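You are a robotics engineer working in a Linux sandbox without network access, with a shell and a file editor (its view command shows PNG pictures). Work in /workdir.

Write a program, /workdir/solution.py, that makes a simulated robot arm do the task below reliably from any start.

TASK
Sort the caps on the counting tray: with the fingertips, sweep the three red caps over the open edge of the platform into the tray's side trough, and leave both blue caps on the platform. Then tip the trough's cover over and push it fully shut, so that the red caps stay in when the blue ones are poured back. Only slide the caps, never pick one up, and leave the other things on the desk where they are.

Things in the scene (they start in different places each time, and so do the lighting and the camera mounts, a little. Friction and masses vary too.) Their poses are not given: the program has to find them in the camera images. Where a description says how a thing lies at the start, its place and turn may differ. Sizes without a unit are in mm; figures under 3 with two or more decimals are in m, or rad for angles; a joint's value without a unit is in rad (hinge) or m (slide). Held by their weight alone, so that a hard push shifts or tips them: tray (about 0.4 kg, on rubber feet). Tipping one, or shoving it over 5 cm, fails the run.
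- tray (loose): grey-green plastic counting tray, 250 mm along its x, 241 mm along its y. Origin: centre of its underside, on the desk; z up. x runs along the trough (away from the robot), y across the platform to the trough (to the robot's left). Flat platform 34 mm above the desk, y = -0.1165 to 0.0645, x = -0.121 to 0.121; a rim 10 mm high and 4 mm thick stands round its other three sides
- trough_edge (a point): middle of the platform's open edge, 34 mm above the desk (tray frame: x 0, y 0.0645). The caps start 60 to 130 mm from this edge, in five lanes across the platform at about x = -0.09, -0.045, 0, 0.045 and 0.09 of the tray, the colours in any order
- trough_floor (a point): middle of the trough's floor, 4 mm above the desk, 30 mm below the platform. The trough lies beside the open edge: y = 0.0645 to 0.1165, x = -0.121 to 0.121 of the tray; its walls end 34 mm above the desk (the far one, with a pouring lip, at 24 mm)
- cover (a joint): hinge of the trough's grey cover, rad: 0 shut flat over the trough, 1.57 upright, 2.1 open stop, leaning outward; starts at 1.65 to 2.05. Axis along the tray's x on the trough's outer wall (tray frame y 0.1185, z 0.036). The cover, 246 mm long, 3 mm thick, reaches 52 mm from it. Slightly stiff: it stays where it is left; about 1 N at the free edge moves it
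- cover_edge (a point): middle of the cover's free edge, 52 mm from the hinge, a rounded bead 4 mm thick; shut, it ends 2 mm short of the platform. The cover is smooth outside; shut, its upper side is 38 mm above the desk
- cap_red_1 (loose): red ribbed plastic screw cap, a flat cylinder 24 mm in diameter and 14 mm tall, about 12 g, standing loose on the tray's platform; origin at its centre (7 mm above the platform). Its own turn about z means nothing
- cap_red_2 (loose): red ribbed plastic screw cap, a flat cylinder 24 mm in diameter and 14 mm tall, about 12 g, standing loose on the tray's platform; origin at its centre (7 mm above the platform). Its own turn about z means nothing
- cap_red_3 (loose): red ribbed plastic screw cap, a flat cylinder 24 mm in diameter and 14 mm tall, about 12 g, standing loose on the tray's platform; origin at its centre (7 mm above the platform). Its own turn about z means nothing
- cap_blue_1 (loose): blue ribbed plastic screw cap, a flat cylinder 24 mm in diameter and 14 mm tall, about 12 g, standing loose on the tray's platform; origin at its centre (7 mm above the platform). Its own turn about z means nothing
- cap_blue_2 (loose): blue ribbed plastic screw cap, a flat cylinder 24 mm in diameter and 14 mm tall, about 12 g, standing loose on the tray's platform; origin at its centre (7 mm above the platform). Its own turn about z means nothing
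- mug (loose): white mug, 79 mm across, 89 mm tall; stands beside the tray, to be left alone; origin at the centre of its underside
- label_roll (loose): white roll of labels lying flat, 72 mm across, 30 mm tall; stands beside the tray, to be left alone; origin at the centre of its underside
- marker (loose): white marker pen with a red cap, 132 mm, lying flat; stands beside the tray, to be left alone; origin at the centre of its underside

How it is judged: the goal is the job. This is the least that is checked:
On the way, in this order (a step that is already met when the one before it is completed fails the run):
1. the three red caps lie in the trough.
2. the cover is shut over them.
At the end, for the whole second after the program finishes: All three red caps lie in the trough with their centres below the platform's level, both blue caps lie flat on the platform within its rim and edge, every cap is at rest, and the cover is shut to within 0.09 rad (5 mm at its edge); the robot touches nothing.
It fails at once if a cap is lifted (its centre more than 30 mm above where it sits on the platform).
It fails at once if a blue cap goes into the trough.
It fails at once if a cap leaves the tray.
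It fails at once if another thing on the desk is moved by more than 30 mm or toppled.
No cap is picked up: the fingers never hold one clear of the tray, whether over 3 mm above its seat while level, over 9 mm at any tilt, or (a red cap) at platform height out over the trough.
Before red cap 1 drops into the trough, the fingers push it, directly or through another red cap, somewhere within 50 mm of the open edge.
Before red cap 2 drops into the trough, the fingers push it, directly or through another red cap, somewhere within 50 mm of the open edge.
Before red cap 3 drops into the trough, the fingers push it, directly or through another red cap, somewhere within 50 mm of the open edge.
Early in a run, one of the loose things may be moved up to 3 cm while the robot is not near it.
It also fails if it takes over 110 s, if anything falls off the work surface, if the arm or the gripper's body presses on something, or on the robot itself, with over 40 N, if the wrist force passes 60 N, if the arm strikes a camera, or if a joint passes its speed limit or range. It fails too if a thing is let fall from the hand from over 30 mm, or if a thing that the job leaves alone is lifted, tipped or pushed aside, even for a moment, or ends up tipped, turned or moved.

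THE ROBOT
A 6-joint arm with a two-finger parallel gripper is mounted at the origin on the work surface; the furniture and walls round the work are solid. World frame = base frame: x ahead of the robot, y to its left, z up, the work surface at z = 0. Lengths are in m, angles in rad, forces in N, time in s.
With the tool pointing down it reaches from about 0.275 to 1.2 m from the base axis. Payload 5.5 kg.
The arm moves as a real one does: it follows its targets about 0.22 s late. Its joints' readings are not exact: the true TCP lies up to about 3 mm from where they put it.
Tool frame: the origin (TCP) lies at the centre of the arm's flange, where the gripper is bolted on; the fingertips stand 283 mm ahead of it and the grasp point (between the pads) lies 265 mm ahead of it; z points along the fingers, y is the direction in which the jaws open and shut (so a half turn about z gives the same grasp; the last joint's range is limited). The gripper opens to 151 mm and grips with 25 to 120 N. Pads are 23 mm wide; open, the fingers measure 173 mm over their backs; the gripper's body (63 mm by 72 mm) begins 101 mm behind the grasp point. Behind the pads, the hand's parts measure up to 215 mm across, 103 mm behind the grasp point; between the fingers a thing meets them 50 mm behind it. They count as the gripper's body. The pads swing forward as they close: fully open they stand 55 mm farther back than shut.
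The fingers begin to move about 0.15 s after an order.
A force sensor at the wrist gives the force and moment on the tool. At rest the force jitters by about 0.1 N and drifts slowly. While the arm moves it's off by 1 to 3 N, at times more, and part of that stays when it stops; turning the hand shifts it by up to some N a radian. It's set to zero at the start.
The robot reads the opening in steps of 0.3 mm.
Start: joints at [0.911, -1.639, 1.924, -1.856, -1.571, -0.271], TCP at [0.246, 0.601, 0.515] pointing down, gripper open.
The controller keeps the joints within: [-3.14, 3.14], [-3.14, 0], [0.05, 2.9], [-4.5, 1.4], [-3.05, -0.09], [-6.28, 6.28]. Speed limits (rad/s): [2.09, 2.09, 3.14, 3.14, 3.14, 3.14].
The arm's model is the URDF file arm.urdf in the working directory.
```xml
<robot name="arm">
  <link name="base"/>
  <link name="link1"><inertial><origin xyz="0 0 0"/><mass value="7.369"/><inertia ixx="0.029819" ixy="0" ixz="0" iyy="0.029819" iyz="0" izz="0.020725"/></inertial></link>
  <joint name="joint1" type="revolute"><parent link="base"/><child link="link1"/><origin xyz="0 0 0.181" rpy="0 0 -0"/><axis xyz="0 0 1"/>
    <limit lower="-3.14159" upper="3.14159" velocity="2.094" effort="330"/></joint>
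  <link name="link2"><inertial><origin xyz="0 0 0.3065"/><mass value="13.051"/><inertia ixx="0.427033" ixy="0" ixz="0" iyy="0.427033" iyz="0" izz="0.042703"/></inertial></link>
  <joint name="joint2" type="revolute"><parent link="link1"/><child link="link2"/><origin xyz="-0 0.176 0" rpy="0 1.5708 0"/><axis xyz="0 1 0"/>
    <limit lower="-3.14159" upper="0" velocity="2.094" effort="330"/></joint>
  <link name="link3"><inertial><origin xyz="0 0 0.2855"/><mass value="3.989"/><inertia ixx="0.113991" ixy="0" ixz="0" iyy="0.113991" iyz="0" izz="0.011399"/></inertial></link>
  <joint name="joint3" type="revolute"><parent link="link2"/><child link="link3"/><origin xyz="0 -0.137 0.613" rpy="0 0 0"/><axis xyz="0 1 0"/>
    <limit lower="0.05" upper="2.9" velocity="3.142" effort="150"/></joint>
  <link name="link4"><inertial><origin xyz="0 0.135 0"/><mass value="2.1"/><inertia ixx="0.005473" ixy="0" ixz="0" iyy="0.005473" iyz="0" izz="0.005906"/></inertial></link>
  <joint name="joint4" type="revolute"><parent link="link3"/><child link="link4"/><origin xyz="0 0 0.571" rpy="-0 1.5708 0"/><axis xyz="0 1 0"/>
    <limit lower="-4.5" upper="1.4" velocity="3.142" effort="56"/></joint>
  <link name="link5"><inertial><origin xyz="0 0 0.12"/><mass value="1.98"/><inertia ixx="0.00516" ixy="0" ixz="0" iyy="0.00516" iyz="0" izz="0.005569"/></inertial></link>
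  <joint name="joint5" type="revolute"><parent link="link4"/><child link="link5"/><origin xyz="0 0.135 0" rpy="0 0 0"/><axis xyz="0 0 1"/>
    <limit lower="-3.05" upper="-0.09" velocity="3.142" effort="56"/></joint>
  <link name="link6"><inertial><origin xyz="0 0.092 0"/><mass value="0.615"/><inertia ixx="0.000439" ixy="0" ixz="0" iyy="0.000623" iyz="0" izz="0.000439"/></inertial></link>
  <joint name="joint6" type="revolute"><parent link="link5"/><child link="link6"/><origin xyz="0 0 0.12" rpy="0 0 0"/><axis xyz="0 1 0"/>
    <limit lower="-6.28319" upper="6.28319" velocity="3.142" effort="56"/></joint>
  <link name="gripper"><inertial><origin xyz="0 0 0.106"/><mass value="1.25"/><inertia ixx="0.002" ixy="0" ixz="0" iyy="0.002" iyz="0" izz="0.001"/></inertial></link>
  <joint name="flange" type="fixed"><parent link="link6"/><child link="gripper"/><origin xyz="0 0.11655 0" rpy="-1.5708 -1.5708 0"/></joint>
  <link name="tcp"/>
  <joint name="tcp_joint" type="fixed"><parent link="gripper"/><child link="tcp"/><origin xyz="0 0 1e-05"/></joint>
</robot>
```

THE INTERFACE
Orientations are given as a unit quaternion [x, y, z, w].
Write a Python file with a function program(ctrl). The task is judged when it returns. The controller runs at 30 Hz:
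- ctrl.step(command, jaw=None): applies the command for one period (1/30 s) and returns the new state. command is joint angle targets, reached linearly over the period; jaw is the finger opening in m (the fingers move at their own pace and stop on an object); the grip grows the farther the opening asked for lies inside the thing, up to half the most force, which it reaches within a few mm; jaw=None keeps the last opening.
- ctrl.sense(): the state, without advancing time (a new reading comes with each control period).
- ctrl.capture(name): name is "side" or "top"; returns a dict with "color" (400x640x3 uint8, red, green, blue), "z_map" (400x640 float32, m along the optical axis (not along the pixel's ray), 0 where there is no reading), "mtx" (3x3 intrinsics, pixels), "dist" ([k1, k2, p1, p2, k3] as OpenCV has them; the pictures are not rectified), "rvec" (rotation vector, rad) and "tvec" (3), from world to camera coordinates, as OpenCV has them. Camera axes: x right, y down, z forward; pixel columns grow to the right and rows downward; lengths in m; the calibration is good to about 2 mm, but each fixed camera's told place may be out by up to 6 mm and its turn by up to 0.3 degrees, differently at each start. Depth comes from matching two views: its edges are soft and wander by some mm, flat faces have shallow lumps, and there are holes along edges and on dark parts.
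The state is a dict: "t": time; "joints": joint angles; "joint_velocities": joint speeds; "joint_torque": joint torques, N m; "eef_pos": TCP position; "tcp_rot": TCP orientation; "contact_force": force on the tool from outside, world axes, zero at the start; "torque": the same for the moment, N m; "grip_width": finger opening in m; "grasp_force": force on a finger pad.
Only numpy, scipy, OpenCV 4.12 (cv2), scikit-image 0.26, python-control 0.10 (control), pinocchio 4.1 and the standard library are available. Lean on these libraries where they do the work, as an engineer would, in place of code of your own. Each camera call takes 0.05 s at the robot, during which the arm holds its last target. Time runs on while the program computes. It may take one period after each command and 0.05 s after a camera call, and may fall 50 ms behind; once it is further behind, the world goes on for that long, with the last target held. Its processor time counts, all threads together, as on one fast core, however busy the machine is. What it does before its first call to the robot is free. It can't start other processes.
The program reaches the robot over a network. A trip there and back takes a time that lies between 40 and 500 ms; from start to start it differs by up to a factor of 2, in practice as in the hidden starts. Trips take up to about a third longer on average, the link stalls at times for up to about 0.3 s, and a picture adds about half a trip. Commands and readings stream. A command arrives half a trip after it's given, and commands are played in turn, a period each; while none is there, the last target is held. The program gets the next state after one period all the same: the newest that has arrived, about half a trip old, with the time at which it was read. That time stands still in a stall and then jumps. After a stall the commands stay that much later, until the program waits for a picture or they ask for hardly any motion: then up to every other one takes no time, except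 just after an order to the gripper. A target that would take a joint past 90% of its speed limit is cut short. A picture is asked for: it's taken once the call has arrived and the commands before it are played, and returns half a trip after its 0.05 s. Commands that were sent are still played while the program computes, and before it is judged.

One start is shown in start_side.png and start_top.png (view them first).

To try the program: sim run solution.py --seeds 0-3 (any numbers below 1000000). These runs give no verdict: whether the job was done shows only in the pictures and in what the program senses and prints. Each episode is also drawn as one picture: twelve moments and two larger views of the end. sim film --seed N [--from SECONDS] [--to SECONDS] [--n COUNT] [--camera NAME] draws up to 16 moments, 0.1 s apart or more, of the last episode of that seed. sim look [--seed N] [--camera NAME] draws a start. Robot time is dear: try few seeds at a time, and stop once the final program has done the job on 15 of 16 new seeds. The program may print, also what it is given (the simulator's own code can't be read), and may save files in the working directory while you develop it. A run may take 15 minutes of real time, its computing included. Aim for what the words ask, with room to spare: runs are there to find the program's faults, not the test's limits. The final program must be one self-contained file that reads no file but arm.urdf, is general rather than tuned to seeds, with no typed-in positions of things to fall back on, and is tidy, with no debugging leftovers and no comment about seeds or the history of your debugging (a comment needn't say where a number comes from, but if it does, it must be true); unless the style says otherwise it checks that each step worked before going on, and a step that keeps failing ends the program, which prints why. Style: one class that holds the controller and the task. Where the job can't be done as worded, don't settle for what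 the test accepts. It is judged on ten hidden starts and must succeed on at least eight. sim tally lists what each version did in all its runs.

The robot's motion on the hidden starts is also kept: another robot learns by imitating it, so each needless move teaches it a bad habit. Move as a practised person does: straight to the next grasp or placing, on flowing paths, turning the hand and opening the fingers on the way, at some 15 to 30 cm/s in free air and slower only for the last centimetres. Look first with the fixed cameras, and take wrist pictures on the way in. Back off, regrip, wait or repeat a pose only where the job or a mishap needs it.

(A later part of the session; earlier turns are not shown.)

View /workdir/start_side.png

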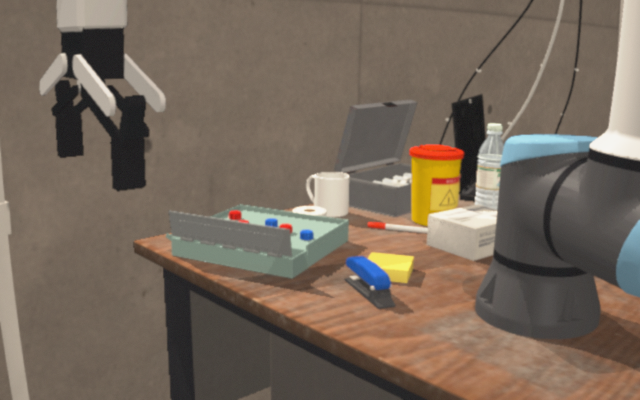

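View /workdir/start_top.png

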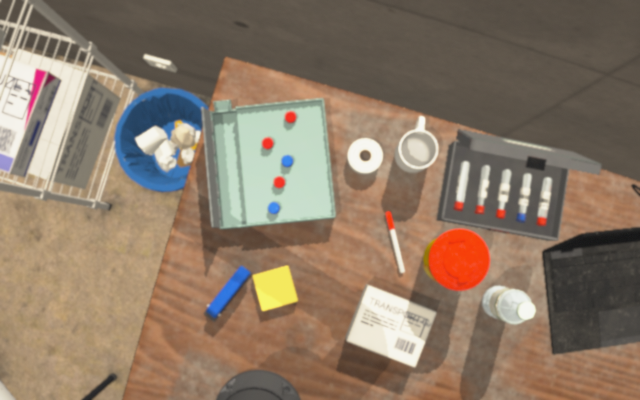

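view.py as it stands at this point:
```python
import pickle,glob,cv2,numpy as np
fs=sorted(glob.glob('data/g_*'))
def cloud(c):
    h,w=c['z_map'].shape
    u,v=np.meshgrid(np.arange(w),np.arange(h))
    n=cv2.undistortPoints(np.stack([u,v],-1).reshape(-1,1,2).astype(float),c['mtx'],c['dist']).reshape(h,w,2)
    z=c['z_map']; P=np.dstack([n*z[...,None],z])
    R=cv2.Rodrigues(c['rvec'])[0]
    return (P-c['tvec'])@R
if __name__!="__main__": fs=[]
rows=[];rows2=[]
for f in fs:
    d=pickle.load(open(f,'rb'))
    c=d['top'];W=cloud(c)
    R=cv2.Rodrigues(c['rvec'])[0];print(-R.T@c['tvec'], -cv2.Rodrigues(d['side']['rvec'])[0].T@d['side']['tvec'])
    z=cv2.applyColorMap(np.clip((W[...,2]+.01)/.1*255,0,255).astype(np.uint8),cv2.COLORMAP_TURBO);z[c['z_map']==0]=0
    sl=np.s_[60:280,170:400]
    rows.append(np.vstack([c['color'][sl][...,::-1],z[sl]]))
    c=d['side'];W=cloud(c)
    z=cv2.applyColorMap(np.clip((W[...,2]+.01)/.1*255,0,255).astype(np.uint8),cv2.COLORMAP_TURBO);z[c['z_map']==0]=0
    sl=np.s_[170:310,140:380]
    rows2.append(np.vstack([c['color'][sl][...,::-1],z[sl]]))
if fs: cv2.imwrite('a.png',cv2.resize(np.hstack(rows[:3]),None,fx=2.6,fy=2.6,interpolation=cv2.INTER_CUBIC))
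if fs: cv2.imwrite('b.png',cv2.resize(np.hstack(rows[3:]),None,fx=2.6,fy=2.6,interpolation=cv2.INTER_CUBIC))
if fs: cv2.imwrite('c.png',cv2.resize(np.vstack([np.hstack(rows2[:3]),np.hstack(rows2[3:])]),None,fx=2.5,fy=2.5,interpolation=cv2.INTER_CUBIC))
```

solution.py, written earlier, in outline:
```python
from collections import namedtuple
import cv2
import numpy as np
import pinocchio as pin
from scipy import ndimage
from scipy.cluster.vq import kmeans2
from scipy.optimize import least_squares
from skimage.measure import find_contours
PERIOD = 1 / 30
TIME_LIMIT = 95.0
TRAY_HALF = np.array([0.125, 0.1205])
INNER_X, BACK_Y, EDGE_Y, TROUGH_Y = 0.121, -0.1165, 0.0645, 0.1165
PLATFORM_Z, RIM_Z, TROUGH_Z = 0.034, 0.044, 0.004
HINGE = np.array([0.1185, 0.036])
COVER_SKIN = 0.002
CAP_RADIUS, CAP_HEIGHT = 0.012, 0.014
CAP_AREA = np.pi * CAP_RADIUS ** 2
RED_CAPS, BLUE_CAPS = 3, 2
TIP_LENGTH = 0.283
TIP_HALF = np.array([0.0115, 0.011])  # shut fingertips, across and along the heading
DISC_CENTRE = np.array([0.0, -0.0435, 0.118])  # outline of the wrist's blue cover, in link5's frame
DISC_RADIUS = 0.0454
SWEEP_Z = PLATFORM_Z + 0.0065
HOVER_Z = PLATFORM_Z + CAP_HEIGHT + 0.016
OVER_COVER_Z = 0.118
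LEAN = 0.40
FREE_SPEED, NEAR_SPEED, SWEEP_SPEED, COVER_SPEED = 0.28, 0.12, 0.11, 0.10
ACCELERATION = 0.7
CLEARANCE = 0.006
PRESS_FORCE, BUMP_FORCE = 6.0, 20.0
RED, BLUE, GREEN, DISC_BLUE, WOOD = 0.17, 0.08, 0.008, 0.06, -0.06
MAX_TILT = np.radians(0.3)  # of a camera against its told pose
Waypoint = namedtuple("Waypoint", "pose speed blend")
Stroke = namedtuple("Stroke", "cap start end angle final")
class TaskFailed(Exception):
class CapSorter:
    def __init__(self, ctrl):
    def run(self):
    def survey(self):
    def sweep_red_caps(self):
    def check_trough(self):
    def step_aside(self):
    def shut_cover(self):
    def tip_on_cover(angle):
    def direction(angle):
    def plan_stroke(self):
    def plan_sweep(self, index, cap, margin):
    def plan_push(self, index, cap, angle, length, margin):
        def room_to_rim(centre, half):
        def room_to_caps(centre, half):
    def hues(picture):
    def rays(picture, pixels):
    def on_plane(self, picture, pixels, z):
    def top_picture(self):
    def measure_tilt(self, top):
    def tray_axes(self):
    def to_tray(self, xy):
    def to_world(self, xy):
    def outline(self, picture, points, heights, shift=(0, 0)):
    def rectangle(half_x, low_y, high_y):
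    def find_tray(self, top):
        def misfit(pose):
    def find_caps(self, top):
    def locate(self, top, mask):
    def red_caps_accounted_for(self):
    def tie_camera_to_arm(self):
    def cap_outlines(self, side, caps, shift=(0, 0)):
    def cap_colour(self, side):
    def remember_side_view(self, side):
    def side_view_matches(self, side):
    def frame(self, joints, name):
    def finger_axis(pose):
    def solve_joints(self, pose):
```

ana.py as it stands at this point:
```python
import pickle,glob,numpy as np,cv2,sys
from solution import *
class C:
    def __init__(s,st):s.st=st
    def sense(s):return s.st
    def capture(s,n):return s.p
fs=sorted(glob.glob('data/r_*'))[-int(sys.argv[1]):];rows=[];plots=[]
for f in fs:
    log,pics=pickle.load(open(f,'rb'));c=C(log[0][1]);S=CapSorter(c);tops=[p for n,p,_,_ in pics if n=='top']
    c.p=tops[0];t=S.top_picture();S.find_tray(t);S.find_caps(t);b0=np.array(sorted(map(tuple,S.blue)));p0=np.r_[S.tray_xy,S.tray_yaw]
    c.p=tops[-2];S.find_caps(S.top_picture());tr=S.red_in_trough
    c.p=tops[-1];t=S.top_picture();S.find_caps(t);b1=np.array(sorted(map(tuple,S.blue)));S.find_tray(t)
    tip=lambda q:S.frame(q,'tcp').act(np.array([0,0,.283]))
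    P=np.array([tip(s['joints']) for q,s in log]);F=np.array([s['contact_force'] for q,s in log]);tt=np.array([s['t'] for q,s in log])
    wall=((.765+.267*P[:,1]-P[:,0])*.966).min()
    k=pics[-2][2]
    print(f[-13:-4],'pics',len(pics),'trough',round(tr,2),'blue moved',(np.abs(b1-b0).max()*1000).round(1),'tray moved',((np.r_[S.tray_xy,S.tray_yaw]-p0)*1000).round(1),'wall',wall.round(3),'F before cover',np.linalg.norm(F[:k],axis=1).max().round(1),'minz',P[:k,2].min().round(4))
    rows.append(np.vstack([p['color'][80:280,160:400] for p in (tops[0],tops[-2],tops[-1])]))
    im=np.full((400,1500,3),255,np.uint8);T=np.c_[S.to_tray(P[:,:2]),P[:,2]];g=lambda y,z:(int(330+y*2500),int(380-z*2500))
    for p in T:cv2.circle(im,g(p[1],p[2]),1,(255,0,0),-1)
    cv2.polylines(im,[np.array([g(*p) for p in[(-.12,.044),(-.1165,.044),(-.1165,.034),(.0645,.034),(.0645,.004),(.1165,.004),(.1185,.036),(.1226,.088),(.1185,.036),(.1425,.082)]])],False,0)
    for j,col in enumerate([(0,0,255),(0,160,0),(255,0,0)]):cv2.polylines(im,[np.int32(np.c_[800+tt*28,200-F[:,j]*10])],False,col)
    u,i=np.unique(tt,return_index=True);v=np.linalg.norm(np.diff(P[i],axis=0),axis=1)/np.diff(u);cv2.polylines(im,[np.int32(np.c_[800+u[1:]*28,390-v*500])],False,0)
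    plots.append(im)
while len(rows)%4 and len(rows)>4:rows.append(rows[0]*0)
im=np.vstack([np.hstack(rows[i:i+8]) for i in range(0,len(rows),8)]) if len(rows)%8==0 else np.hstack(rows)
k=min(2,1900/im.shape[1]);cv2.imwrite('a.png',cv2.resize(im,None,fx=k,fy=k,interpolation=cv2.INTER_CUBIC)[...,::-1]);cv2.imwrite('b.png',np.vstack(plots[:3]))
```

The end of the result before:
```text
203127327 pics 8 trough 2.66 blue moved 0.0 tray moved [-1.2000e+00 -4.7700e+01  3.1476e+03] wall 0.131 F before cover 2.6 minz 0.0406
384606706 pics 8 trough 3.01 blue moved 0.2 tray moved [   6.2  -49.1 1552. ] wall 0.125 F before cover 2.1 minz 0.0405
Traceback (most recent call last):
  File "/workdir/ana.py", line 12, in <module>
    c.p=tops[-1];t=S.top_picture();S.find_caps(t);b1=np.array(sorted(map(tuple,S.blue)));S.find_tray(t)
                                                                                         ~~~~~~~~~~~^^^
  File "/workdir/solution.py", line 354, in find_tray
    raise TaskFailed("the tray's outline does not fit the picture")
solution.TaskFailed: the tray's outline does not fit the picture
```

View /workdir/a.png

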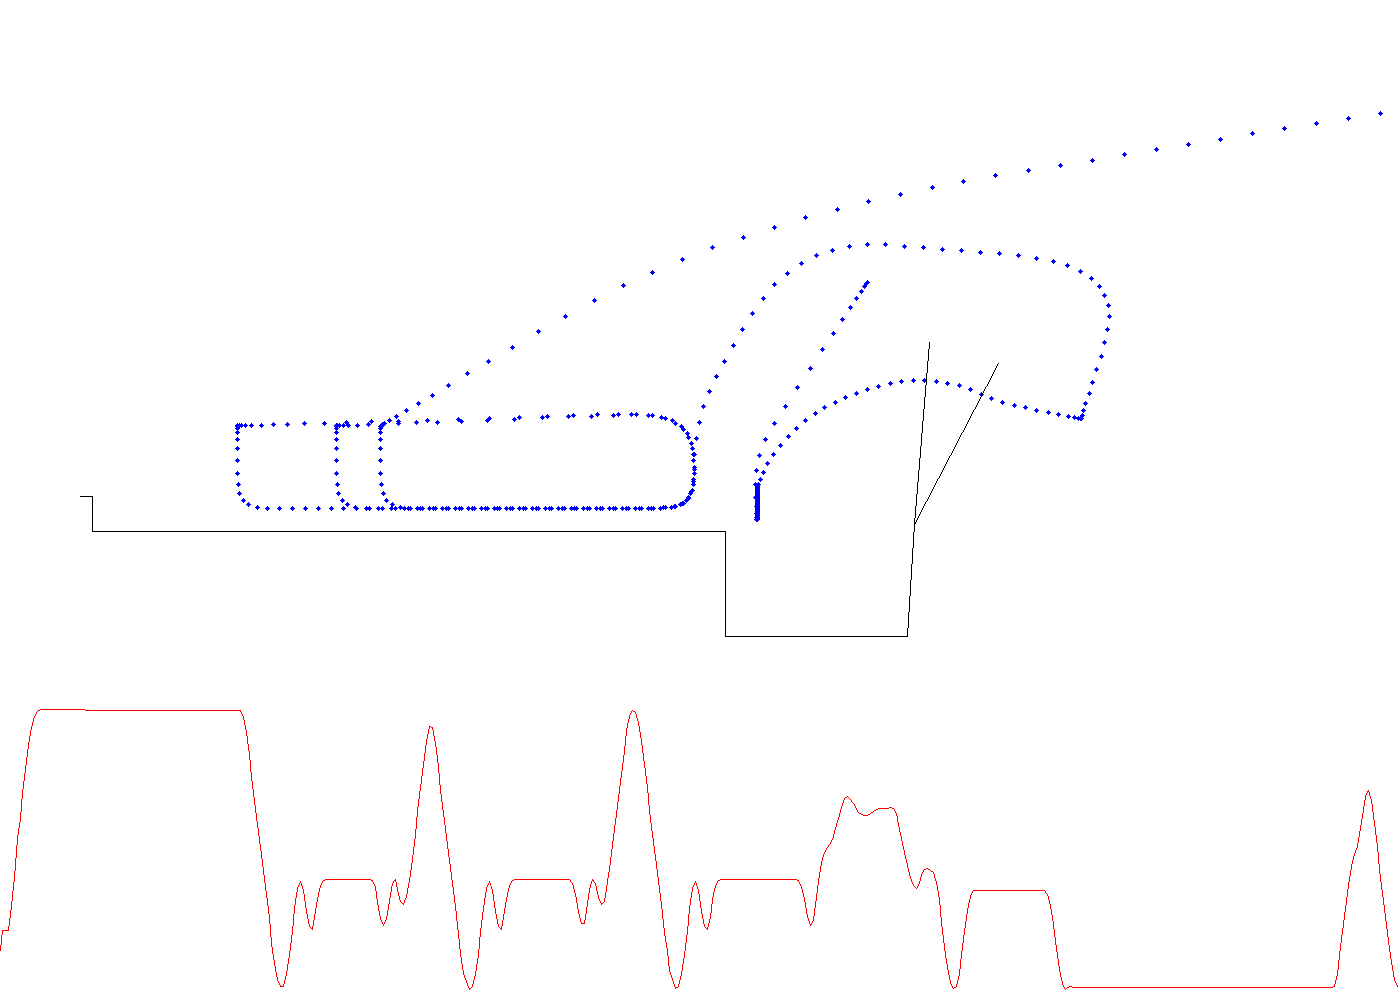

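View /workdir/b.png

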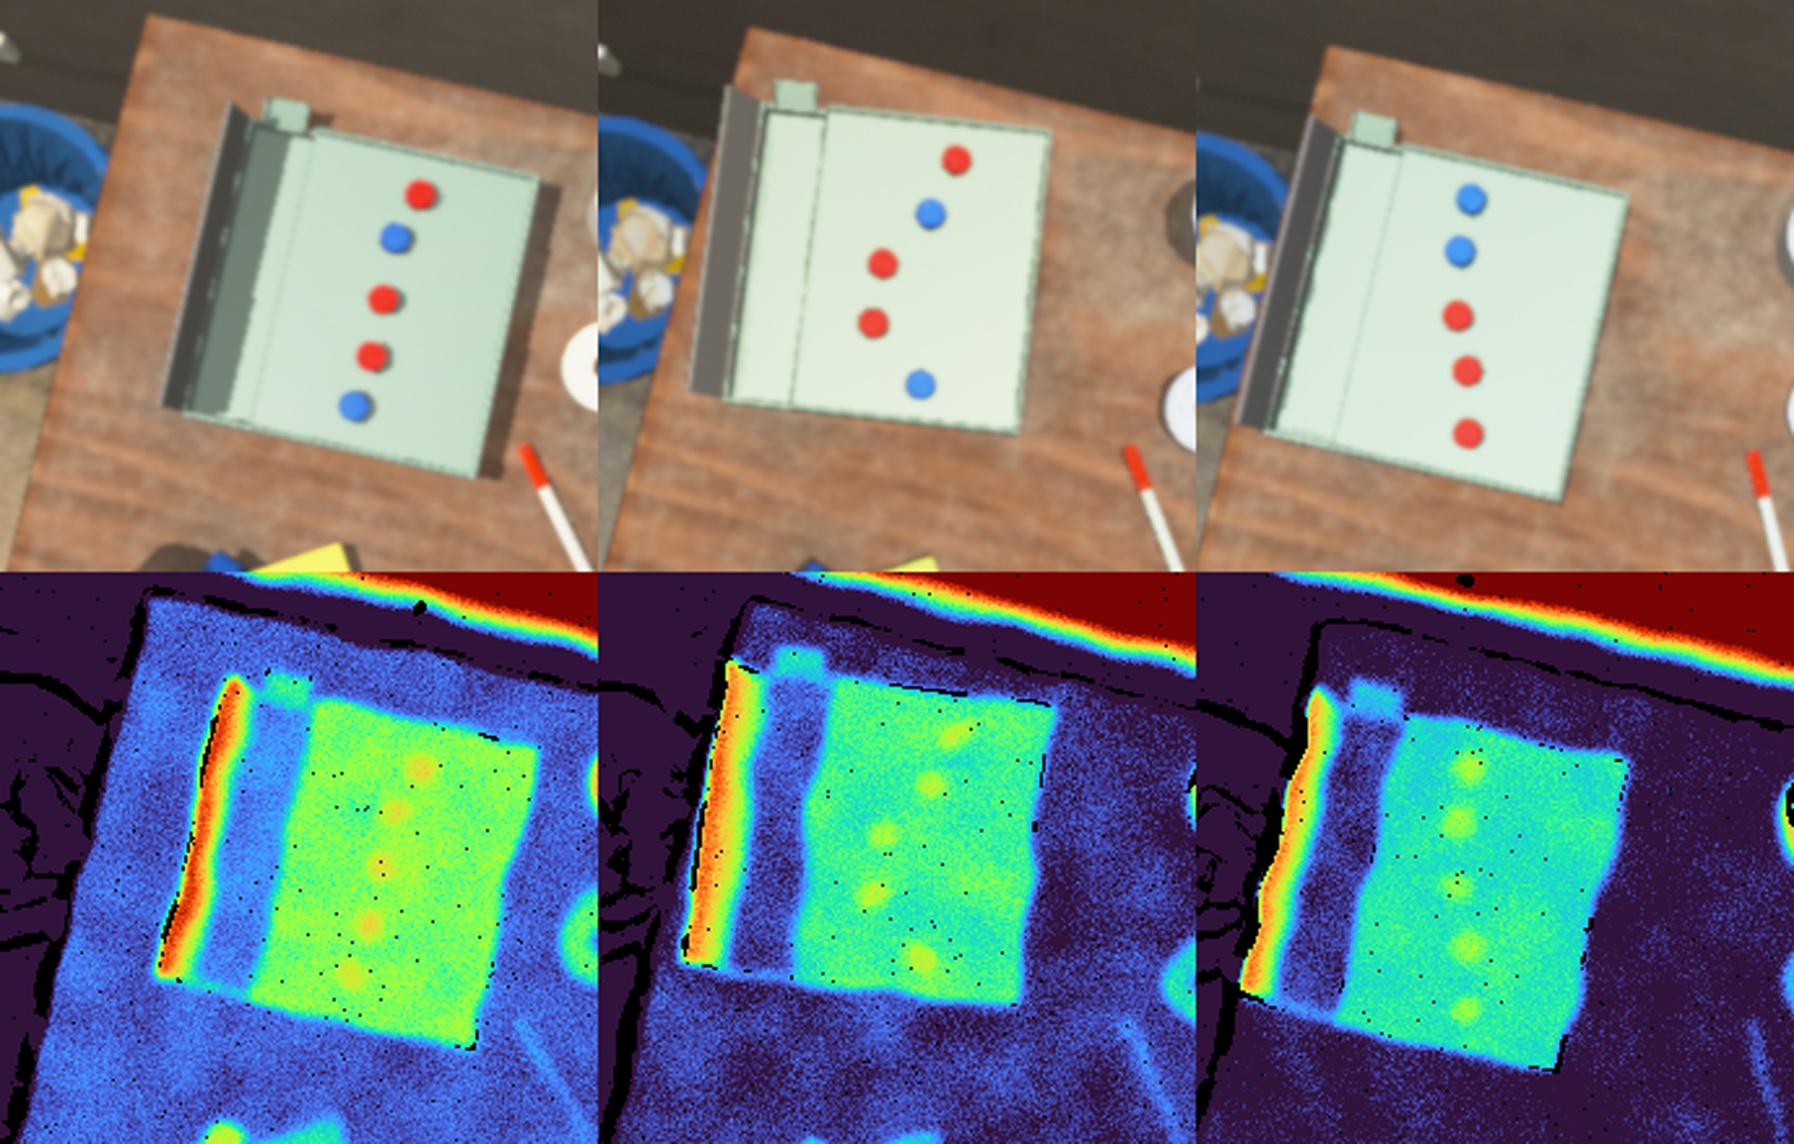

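```bash
cd /workdir; sed -i "s/;b1=np.array(sorted(map(tuple,S.blue)));S.find_tray(t)/;b1=np.array(sorted(map(tuple,S.blue)))/; s/'tray moved',((np.r_\[S.tray_xy,S.tray_yaw\]-p0)\*1000).round(1),/'tray',p0.round(3),/" ana.py; cat >> ana.py <<'E'
if len(sys.argv)>2:
  for i in range(k0:=pics[-2][2]+25,len(log),4):print(round(tt[i],2),((S.to_tray(tip(log[i][0])[:2])[1])*1000).round(1),(tip(log[i][0])[2]*1000).round(2),(P[i,2]*1000).round(2),F[i].round(1))
E
python ana.py 3 x
```

View /workdir/a.png

View /workdir/b.png

```text
203127327 pics 8 trough 2.66 blue moved 0.0 tray [ 0.503 -0.069 -0.023] wall 0.131 F before cover 2.6 minz 0.0406
384606706 pics 8 trough 3.01 blue moved 0.2 tray [ 0.514 -0.055  0.055] wall 0.125 F before cover 2.1 minz 0.0405
883177784 pics 8 trough 2.5 blue moved 0.0 tray [ 0.553 -0.053 -0.111] wall 0.133 F before cover 2.6 minz 0.0405
17.01 85.5 69.22 68.28 [-0.9  0.6 -0.1]
17.13 75.1 60.97 71.13 [-0.7  1.   0.4]
17.27 67.8 50.66 74.63 [-0.8  2.  -1.2]
17.38 66.1 46.53 75.61 [-0.4  1.8 -0.9]
17.55 66.1 46.51 73.09 [-0.3  1.9 -0.2]
17.67 66.1 46.51 68.6 [-1.1  1.1  0.5]
17.82 66.1 46.51 59.72 [-0.4  1.2  0.6]
17.95 66.1 46.51 51.95 [-0.5  1.2 -0.3]
18.07 66.1 46.51 48.56 [-0.5  0.9  0.3]
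18.21 66.1 46.51 47.11 [-0.7  1.5  0.4]
18.34 66.1 46.11 46.71 [-0.5  1.3  0.5]
18.47 66.1 45.8 46.59 [-0.6  1.4  0.6]
18.62 66.1 45.75 46.55 [-0.4  1.3  0.5]
18.74 66.1 45.74 46.54 [-0.3  1.5  0.6]
18.88 66.1 45.66 46.37 [-0.5  1.3  0.6]
19.01 66.1 45.39 46.11 [-0.3  1.5  0.7]
19.14 66.1 45.14 45.91 [-0.6  1.1  0.4]
19.27 66.1 45.04 45.82 [-0.4  1.1  0.3]
19.4 66.1 44.98 45.76 [-0.6  1.1  0.5]
19.53 66.1 44.85 45.61 [-0.6  0.7  0.5]
19.67 66.1 44.64 45.39 [-0.5  0.8  0.5]
19.8 66.1 44.45 45.21 [-0.5  0.7  0.7]
19.93 66.1 44.33 45.1 [-0.4  0.7  0.7]
20.07 66.1 44.23 45.0 [-0.7  0.7  0.7]
20.22 66.1 44.08 44.83 [-0.8  0.6  0.6]
20.34 66.1 43.95 44.66 [-0.4  0.6  0.8]
20.48 66.1 43.77 44.49 [-0.6  0.4  0.7]
20.58 66.1 43.6 44.4 [-0.8  0.3  0.8]
20.74 66.1 43.47 44.25 [-0.7  0.4  0.8]
20.88 66.1 43.34 44.1 [-0.7  0.   0.7]
21.01 66.1 43.19 43.96 [-0.8  0.3  0.8]
21.15 66.1 43.02 43.78 [-1.   0.2  0.7]
21.28 66.1 42.9 43.66 [-0.9  0.3  0.8]
21.42 66.1 42.75 43.51 [-0.7  0.1  0.6]
21.54 66.1 42.61 43.38 [-0.7  0.1  0.6]
21.66 66.1 42.47 43.25 [-0.7  0.2  0.7]
21.81 66.1 42.3 43.08 [-0.6 -0.   0.7]
21.94 66.1 42.18 42.95 [-0.8  0.3  0.7]
22.08 66.1 42.03 42.8 [-0.7  0.2  0.5]
22.22 66.1 41.88 42.64 [-0.6  0.1  0.7]
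22.35 66.1 41.74 42.51 [-0.8  0.1  1.3]
22.48 66.1 41.64 42.41 [-1.4  0.6  2.7]
22.62 66.1 41.55 42.32 [-2.2  1.1  4.2]
22.75 66.1 41.45 42.23 [-3.   1.7  6.2]
22.88 65.8 45.2 42.15 [-3.6  2.3  7.7]
23.01 68.2 59.51 42.08 [-4.5  2.8  9.3]
23.14 81.4 80.54 42.03 [-4.9  3.1 10.6]
23.27 92.9 97.77 41.99 [-5.5  3.4 11.3]
23.4 97.4 104.6 42.96 [-0.3  0.8 -0.3]
```

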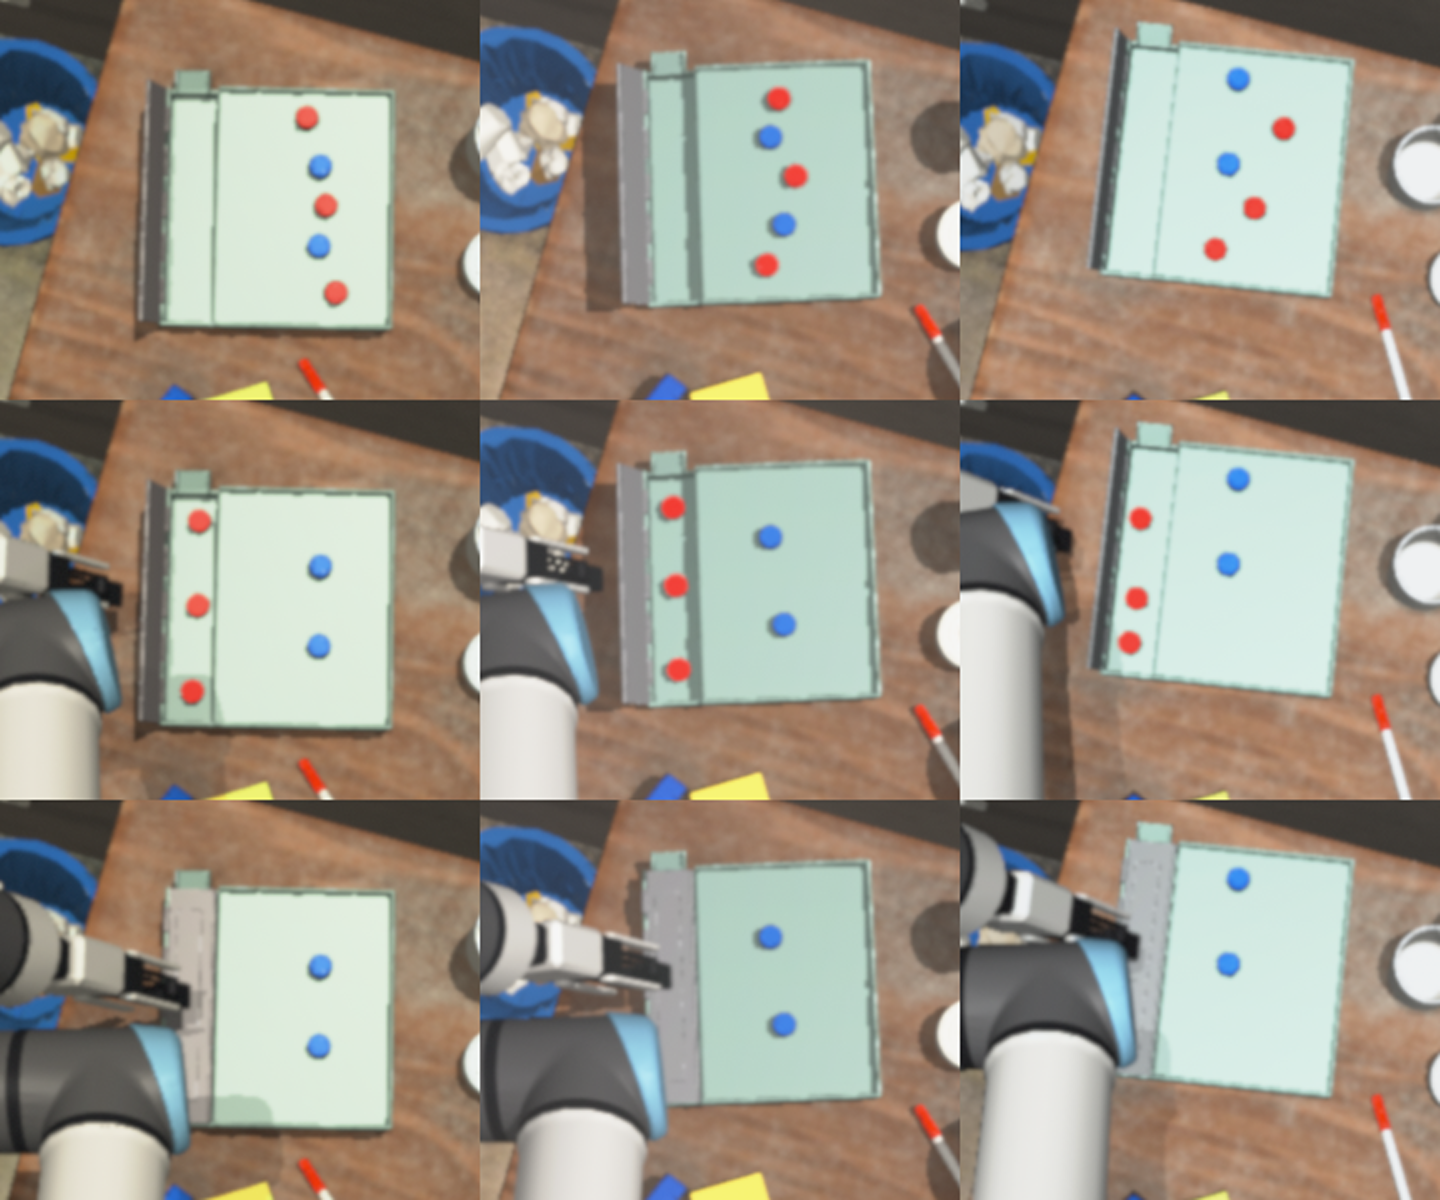

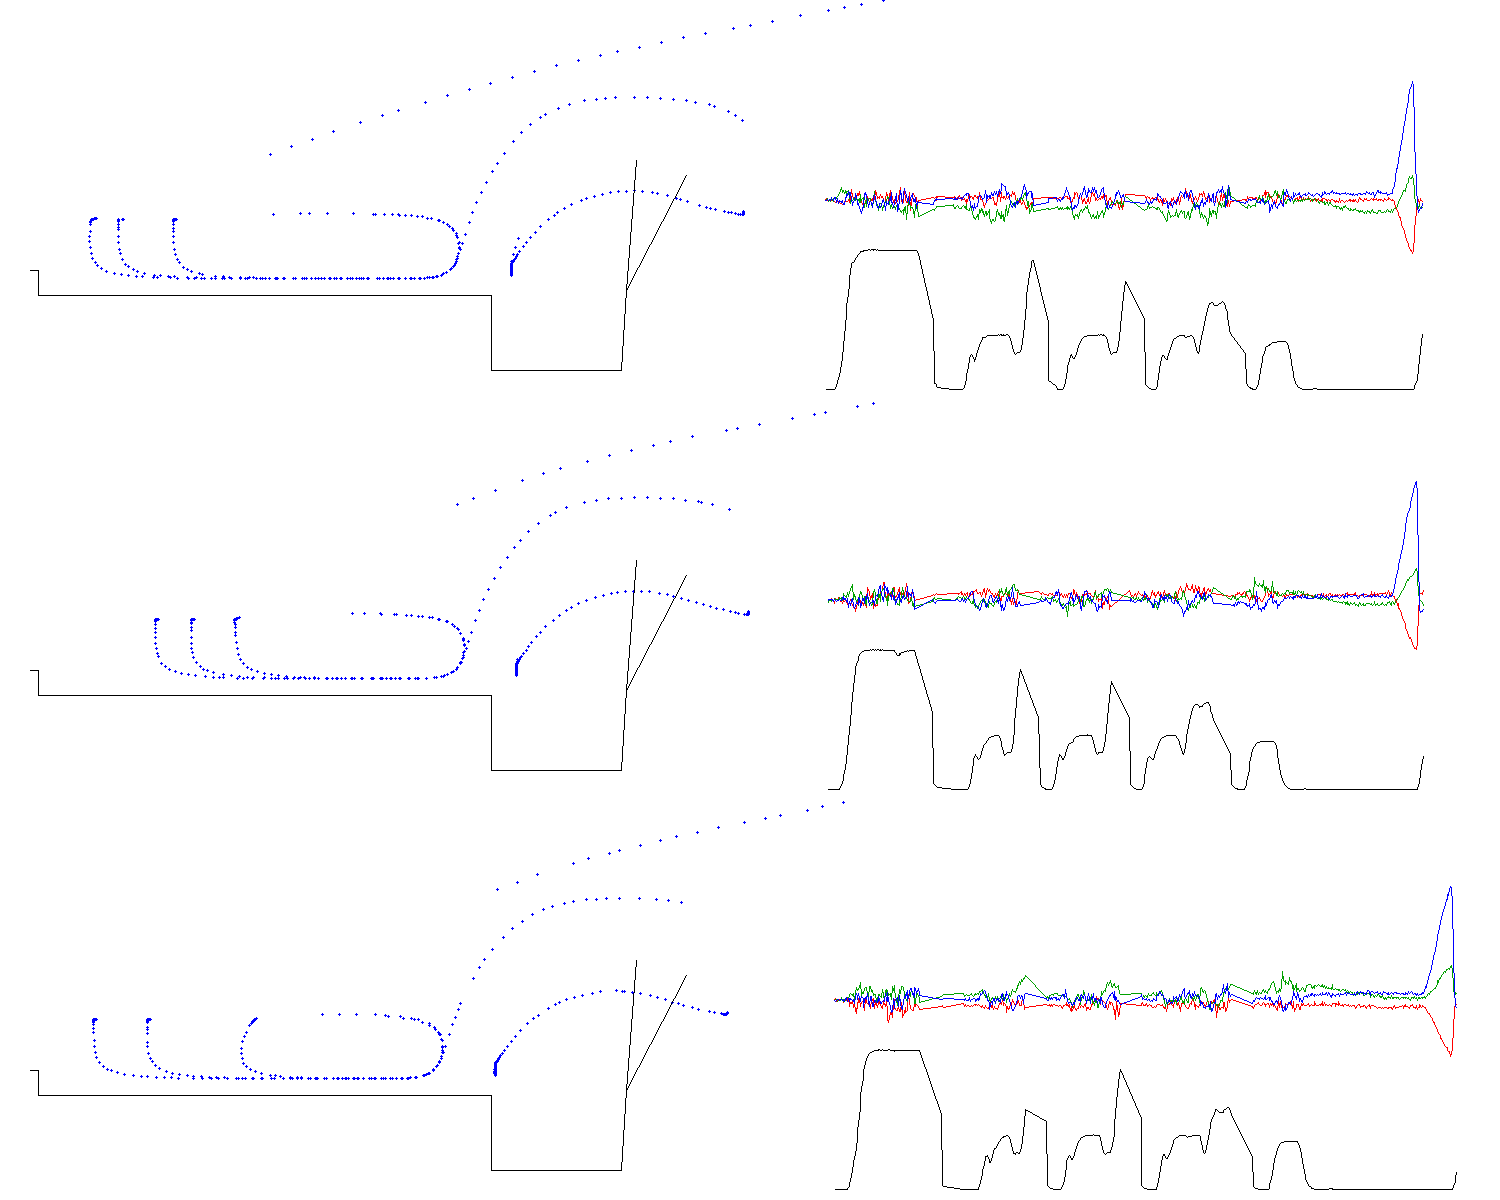

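```bash
cd /workdir; cat > chk.py <<'E'
import pickle,glob,numpy as np,cv2,time
from solution import *
from view import cloud
class C:
    def __init__(s,st):s.st=st
    def sense(s):return s.st
    def capture(s,n):return s.p
tops=[]
for f in sorted(glob.glob('data/[gwpr]_*')):
    o=pickle.load(open(f,'rb'))
    if isinstance(o,dict):tops.append((o['top'],o['s']))
    elif 'r_' in f:tops.append((o[1][0][1],o[0][0][1]))
    else:tops.append((o[0]['top'],o[0]['s']))
for p,s in tops:
    c=C(s);c.p=p;S=CapSorter(c);t=S.top_picture();S.find_tray(t);W=cloud(t)
    ok=(p['z_map']>0)&(W[...,2]>.12)&(W[...,0]>.65)&(abs(W[...,1]+.05)<.25);Q=W[ok];A=np.c_[Q[:,1:],np.ones(len(Q))]
    w=least_squares(lambda x:A@x-Q[:,0],[.26,0,.77],loss='cauchy',f_scale=.003).x
    d=lambda P:((w[0]*P[1]+w[1]*.2+w[2]-P[0])/np.hypot(1,w[0])).round(3)
    h=S.hues(t);m=S.outline(t,S.rectangle(.115,-.11,.11),(.034,));cap=ndimage.binary_dilation((h[0]>.1)|(h[1]>.04),iterations=3)
    g=ndimage.gaussian_filter(h[2],.7)[m&~cap]
    print(w.round(3),Q[:,2].max().round(2),'corner',d(S.to_world((.125,-.12))),'tip',d(S.to_world((.095,-.098))),'green',np.percentile(g,[1,10,50]).round(3),'red',np.percentile(h[0][m&(h[0]>RED)],70).round(2),'blue',np.percentile(h[1][m&(h[1]>BLUE)],70).round(2))
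rng=np.random.default_rng(0);n={'ok':0,'shunt':0,'fail':0};tm=0
for k in range(400):
    caps=np.c_[np.arange(-2,3)*.045+rng.uniform(-.005,.005,5),EDGE_Y-rng.uniform(.06,.13,5)][rng.permutation(5)]
    i=rng.integers(5);a=rng.uniform(0,6.28);caps[i]+=rng.uniform(.015,.03)*np.array([np.cos(a),np.sin(a)])
    if abs(caps[i,0])>.109 or np.sort(np.linalg.norm(caps-caps[i],axis=1))[1]<.024:continue
    S.red,S.blue=list(caps[:3]),list(caps[3:]);r='ok'
    try:
        while S.red:
            t0=time.time();st=S.plan_stroke();tm=max(tm,time.time()-t0)
            if st.final:del S.red[st.cap]
            else:r='shunt';S.red[st.cap]=st.end+.023*S.direction(st.angle)
    except TaskFailed:r='fail';print((np.array(S.red)*1000).round().tolist(),(np.array(S.blue)*1000).round().tolist())
    n[r]+=1
print(n,tm)
E
python chk.py
```

```text
[0.277 0.005 0.771] 0.6 corner 0.093 tip 0.123 green [0.021 0.022 0.025] red 0.46 blue 0.19
[ 0.265 -0.001  0.769] 0.57 corner 0.081 tip 0.116 green [0.015 0.017 0.02 ] red 0.42 blue 0.15
[0.268 0.009 0.759] 0.54 corner 0.035 tip 0.072 green [0.026 0.027 0.029] red 0.51 blue 0.17
[0.276 0.004 0.77 ] 0.56 corner 0.093 tip 0.124 green [0.024 0.027 0.032] red 0.48 blue 0.2
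[0.273 0.004 0.765] 0.57 corner 0.06 tip 0.093 green [0.012 0.014 0.017] red 0.41 blue 0.17
[0.277 0.002 0.765] 0.6 corner 0.099 tip 0.129 green [0.019 0.021 0.023] red 0.38 blue 0.17
[0.271 0.002 0.765] 0.58 corner 0.061 tip 0.094 green [0.02  0.021 0.022] red 0.28 blue 0.16
[0.262 0.008 0.758] 0.55 corner 0.073 tip 0.107 green [0.02  0.021 0.023] red 0.37 blue 0.2
[0.271 0.003 0.77 ] 0.57 corner 0.09 tip 0.124 green [0.016 0.017 0.02 ] red 0.3 blue 0.16
[0.271 0.004 0.765] 0.56 corner 0.072 tip 0.107 green [0.035 0.037 0.04 ] red 0.43 blue 0.21
[0.267 0.003 0.766] 0.6 corner 0.051 tip 0.084 green [0.026 0.028 0.03 ] red 0.41 blue 0.2
[0.271 0.004 0.767] 0.57 corner 0.048 tip 0.085 green [0.015 0.017 0.02 ] red 0.38 blue 0.13
[ 0.271 -0.002  0.765] 0.6 corner 0.066 tip 0.097 green [0.019 0.02  0.023] red 0.38 blue 0.16
[ 0.266 -0.005  0.764] 0.6 corner 0.038 tip 0.073 green [0.039 0.04  0.042] red 0.51 blue 0.21
[ 0.271 -0.001  0.766] 0.54 corner 0.044 tip 0.077 green [0.02  0.022 0.025] red 0.31 blue 0.16
[0.262 0.003 0.761] 0.58 corner 0.015 tip 0.052 green [0.022 0.025 0.031] red 0.53 blue 0.19
[ 0.265 -0.006  0.763] 0.54 corner 0.08 tip 0.113 green [0.014 0.014 0.015] red 0.34 blue 0.14
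[0.271 0.002 0.769] 0.54 corner 0.049 tip 0.086 green [0.012 0.016 0.02 ] red 0.28 blue 0.13
[0.27  0.001 0.76 ] 0.57 corner 0.041 tip 0.074 green [0.022 0.022 0.025] red 0.43 blue 0.19
[0.269 0.001 0.768] 0.57 corner 0.064 tip 0.095 green [0.02  0.021 0.025] red 0.46 blue 0.17
[0.264 0.003 0.763] 0.58 corner 0.106 tip 0.136 green [0.017 0.019 0.023] red 0.37 blue 0.17
[[101.0, -78.0]] [[-49.0, -9.0], [45.0, -7.0]]
[[21.0, -35.0]] [[87.0, -38.0], [-3.0, -25.0]]
[[-106.0, -25.0]] [[42.0, -5.0], [2.0, -26.0]]
[[21.0, -50.0]] [[-4.0, -49.0], [-87.0, -22.0]]
[[-106.0, 12.0]] [[95.0, -56.0], [-43.0, -21.0]]
[[4.0, -49.0]] [[94.0, -8.0], [28.0, -57.0]]
[[63.0, -45.0]] [[86.0, -55.0], [-45.0, -50.0]]
[[109.0, -26.0]] [[44.0, -1.0], [-86.0, -41.0]]
[[49.0, -34.0]] [[69.0, -19.0], [-87.0, -64.0]]
[[-70.0, -31.0], [-47.0, -22.0]] [[49.0, -38.0], [-4.0, -30.0]]
[[-85.0, -18.0]] [[48.0, -21.0], [-69.0, 3.0]]
[[41.0, -1.0]] [[16.0, 7.0], [88.0, -61.0]]
[[-40.0, -45.0]] [[-86.0, -31.0], [-25.0, -25.0]]
[[-100.0, -77.0]] [[-40.0, -29.0], [92.0, -55.0]]
[[45.0, -63.0], [25.0, -78.0]] [[89.0, -16.0], [-88.0, -19.0]]
[[19.0, -24.0], [43.0, -20.0]] [[90.0, -19.0], [-50.0, -62.0]]
[[-108.0, -23.0]] [[-0.0, -56.0], [90.0, -50.0]]
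[[-4.0, -37.0]] [[13.0, -19.0], [92.0, -38.0]]
[[4.0, -23.0], [24.0, -38.0]] [[-85.0, -29.0], [90.0, -57.0]]
{'ok': 324, 'shunt': 9, 'fail': 19} 0.009034395217895508
```

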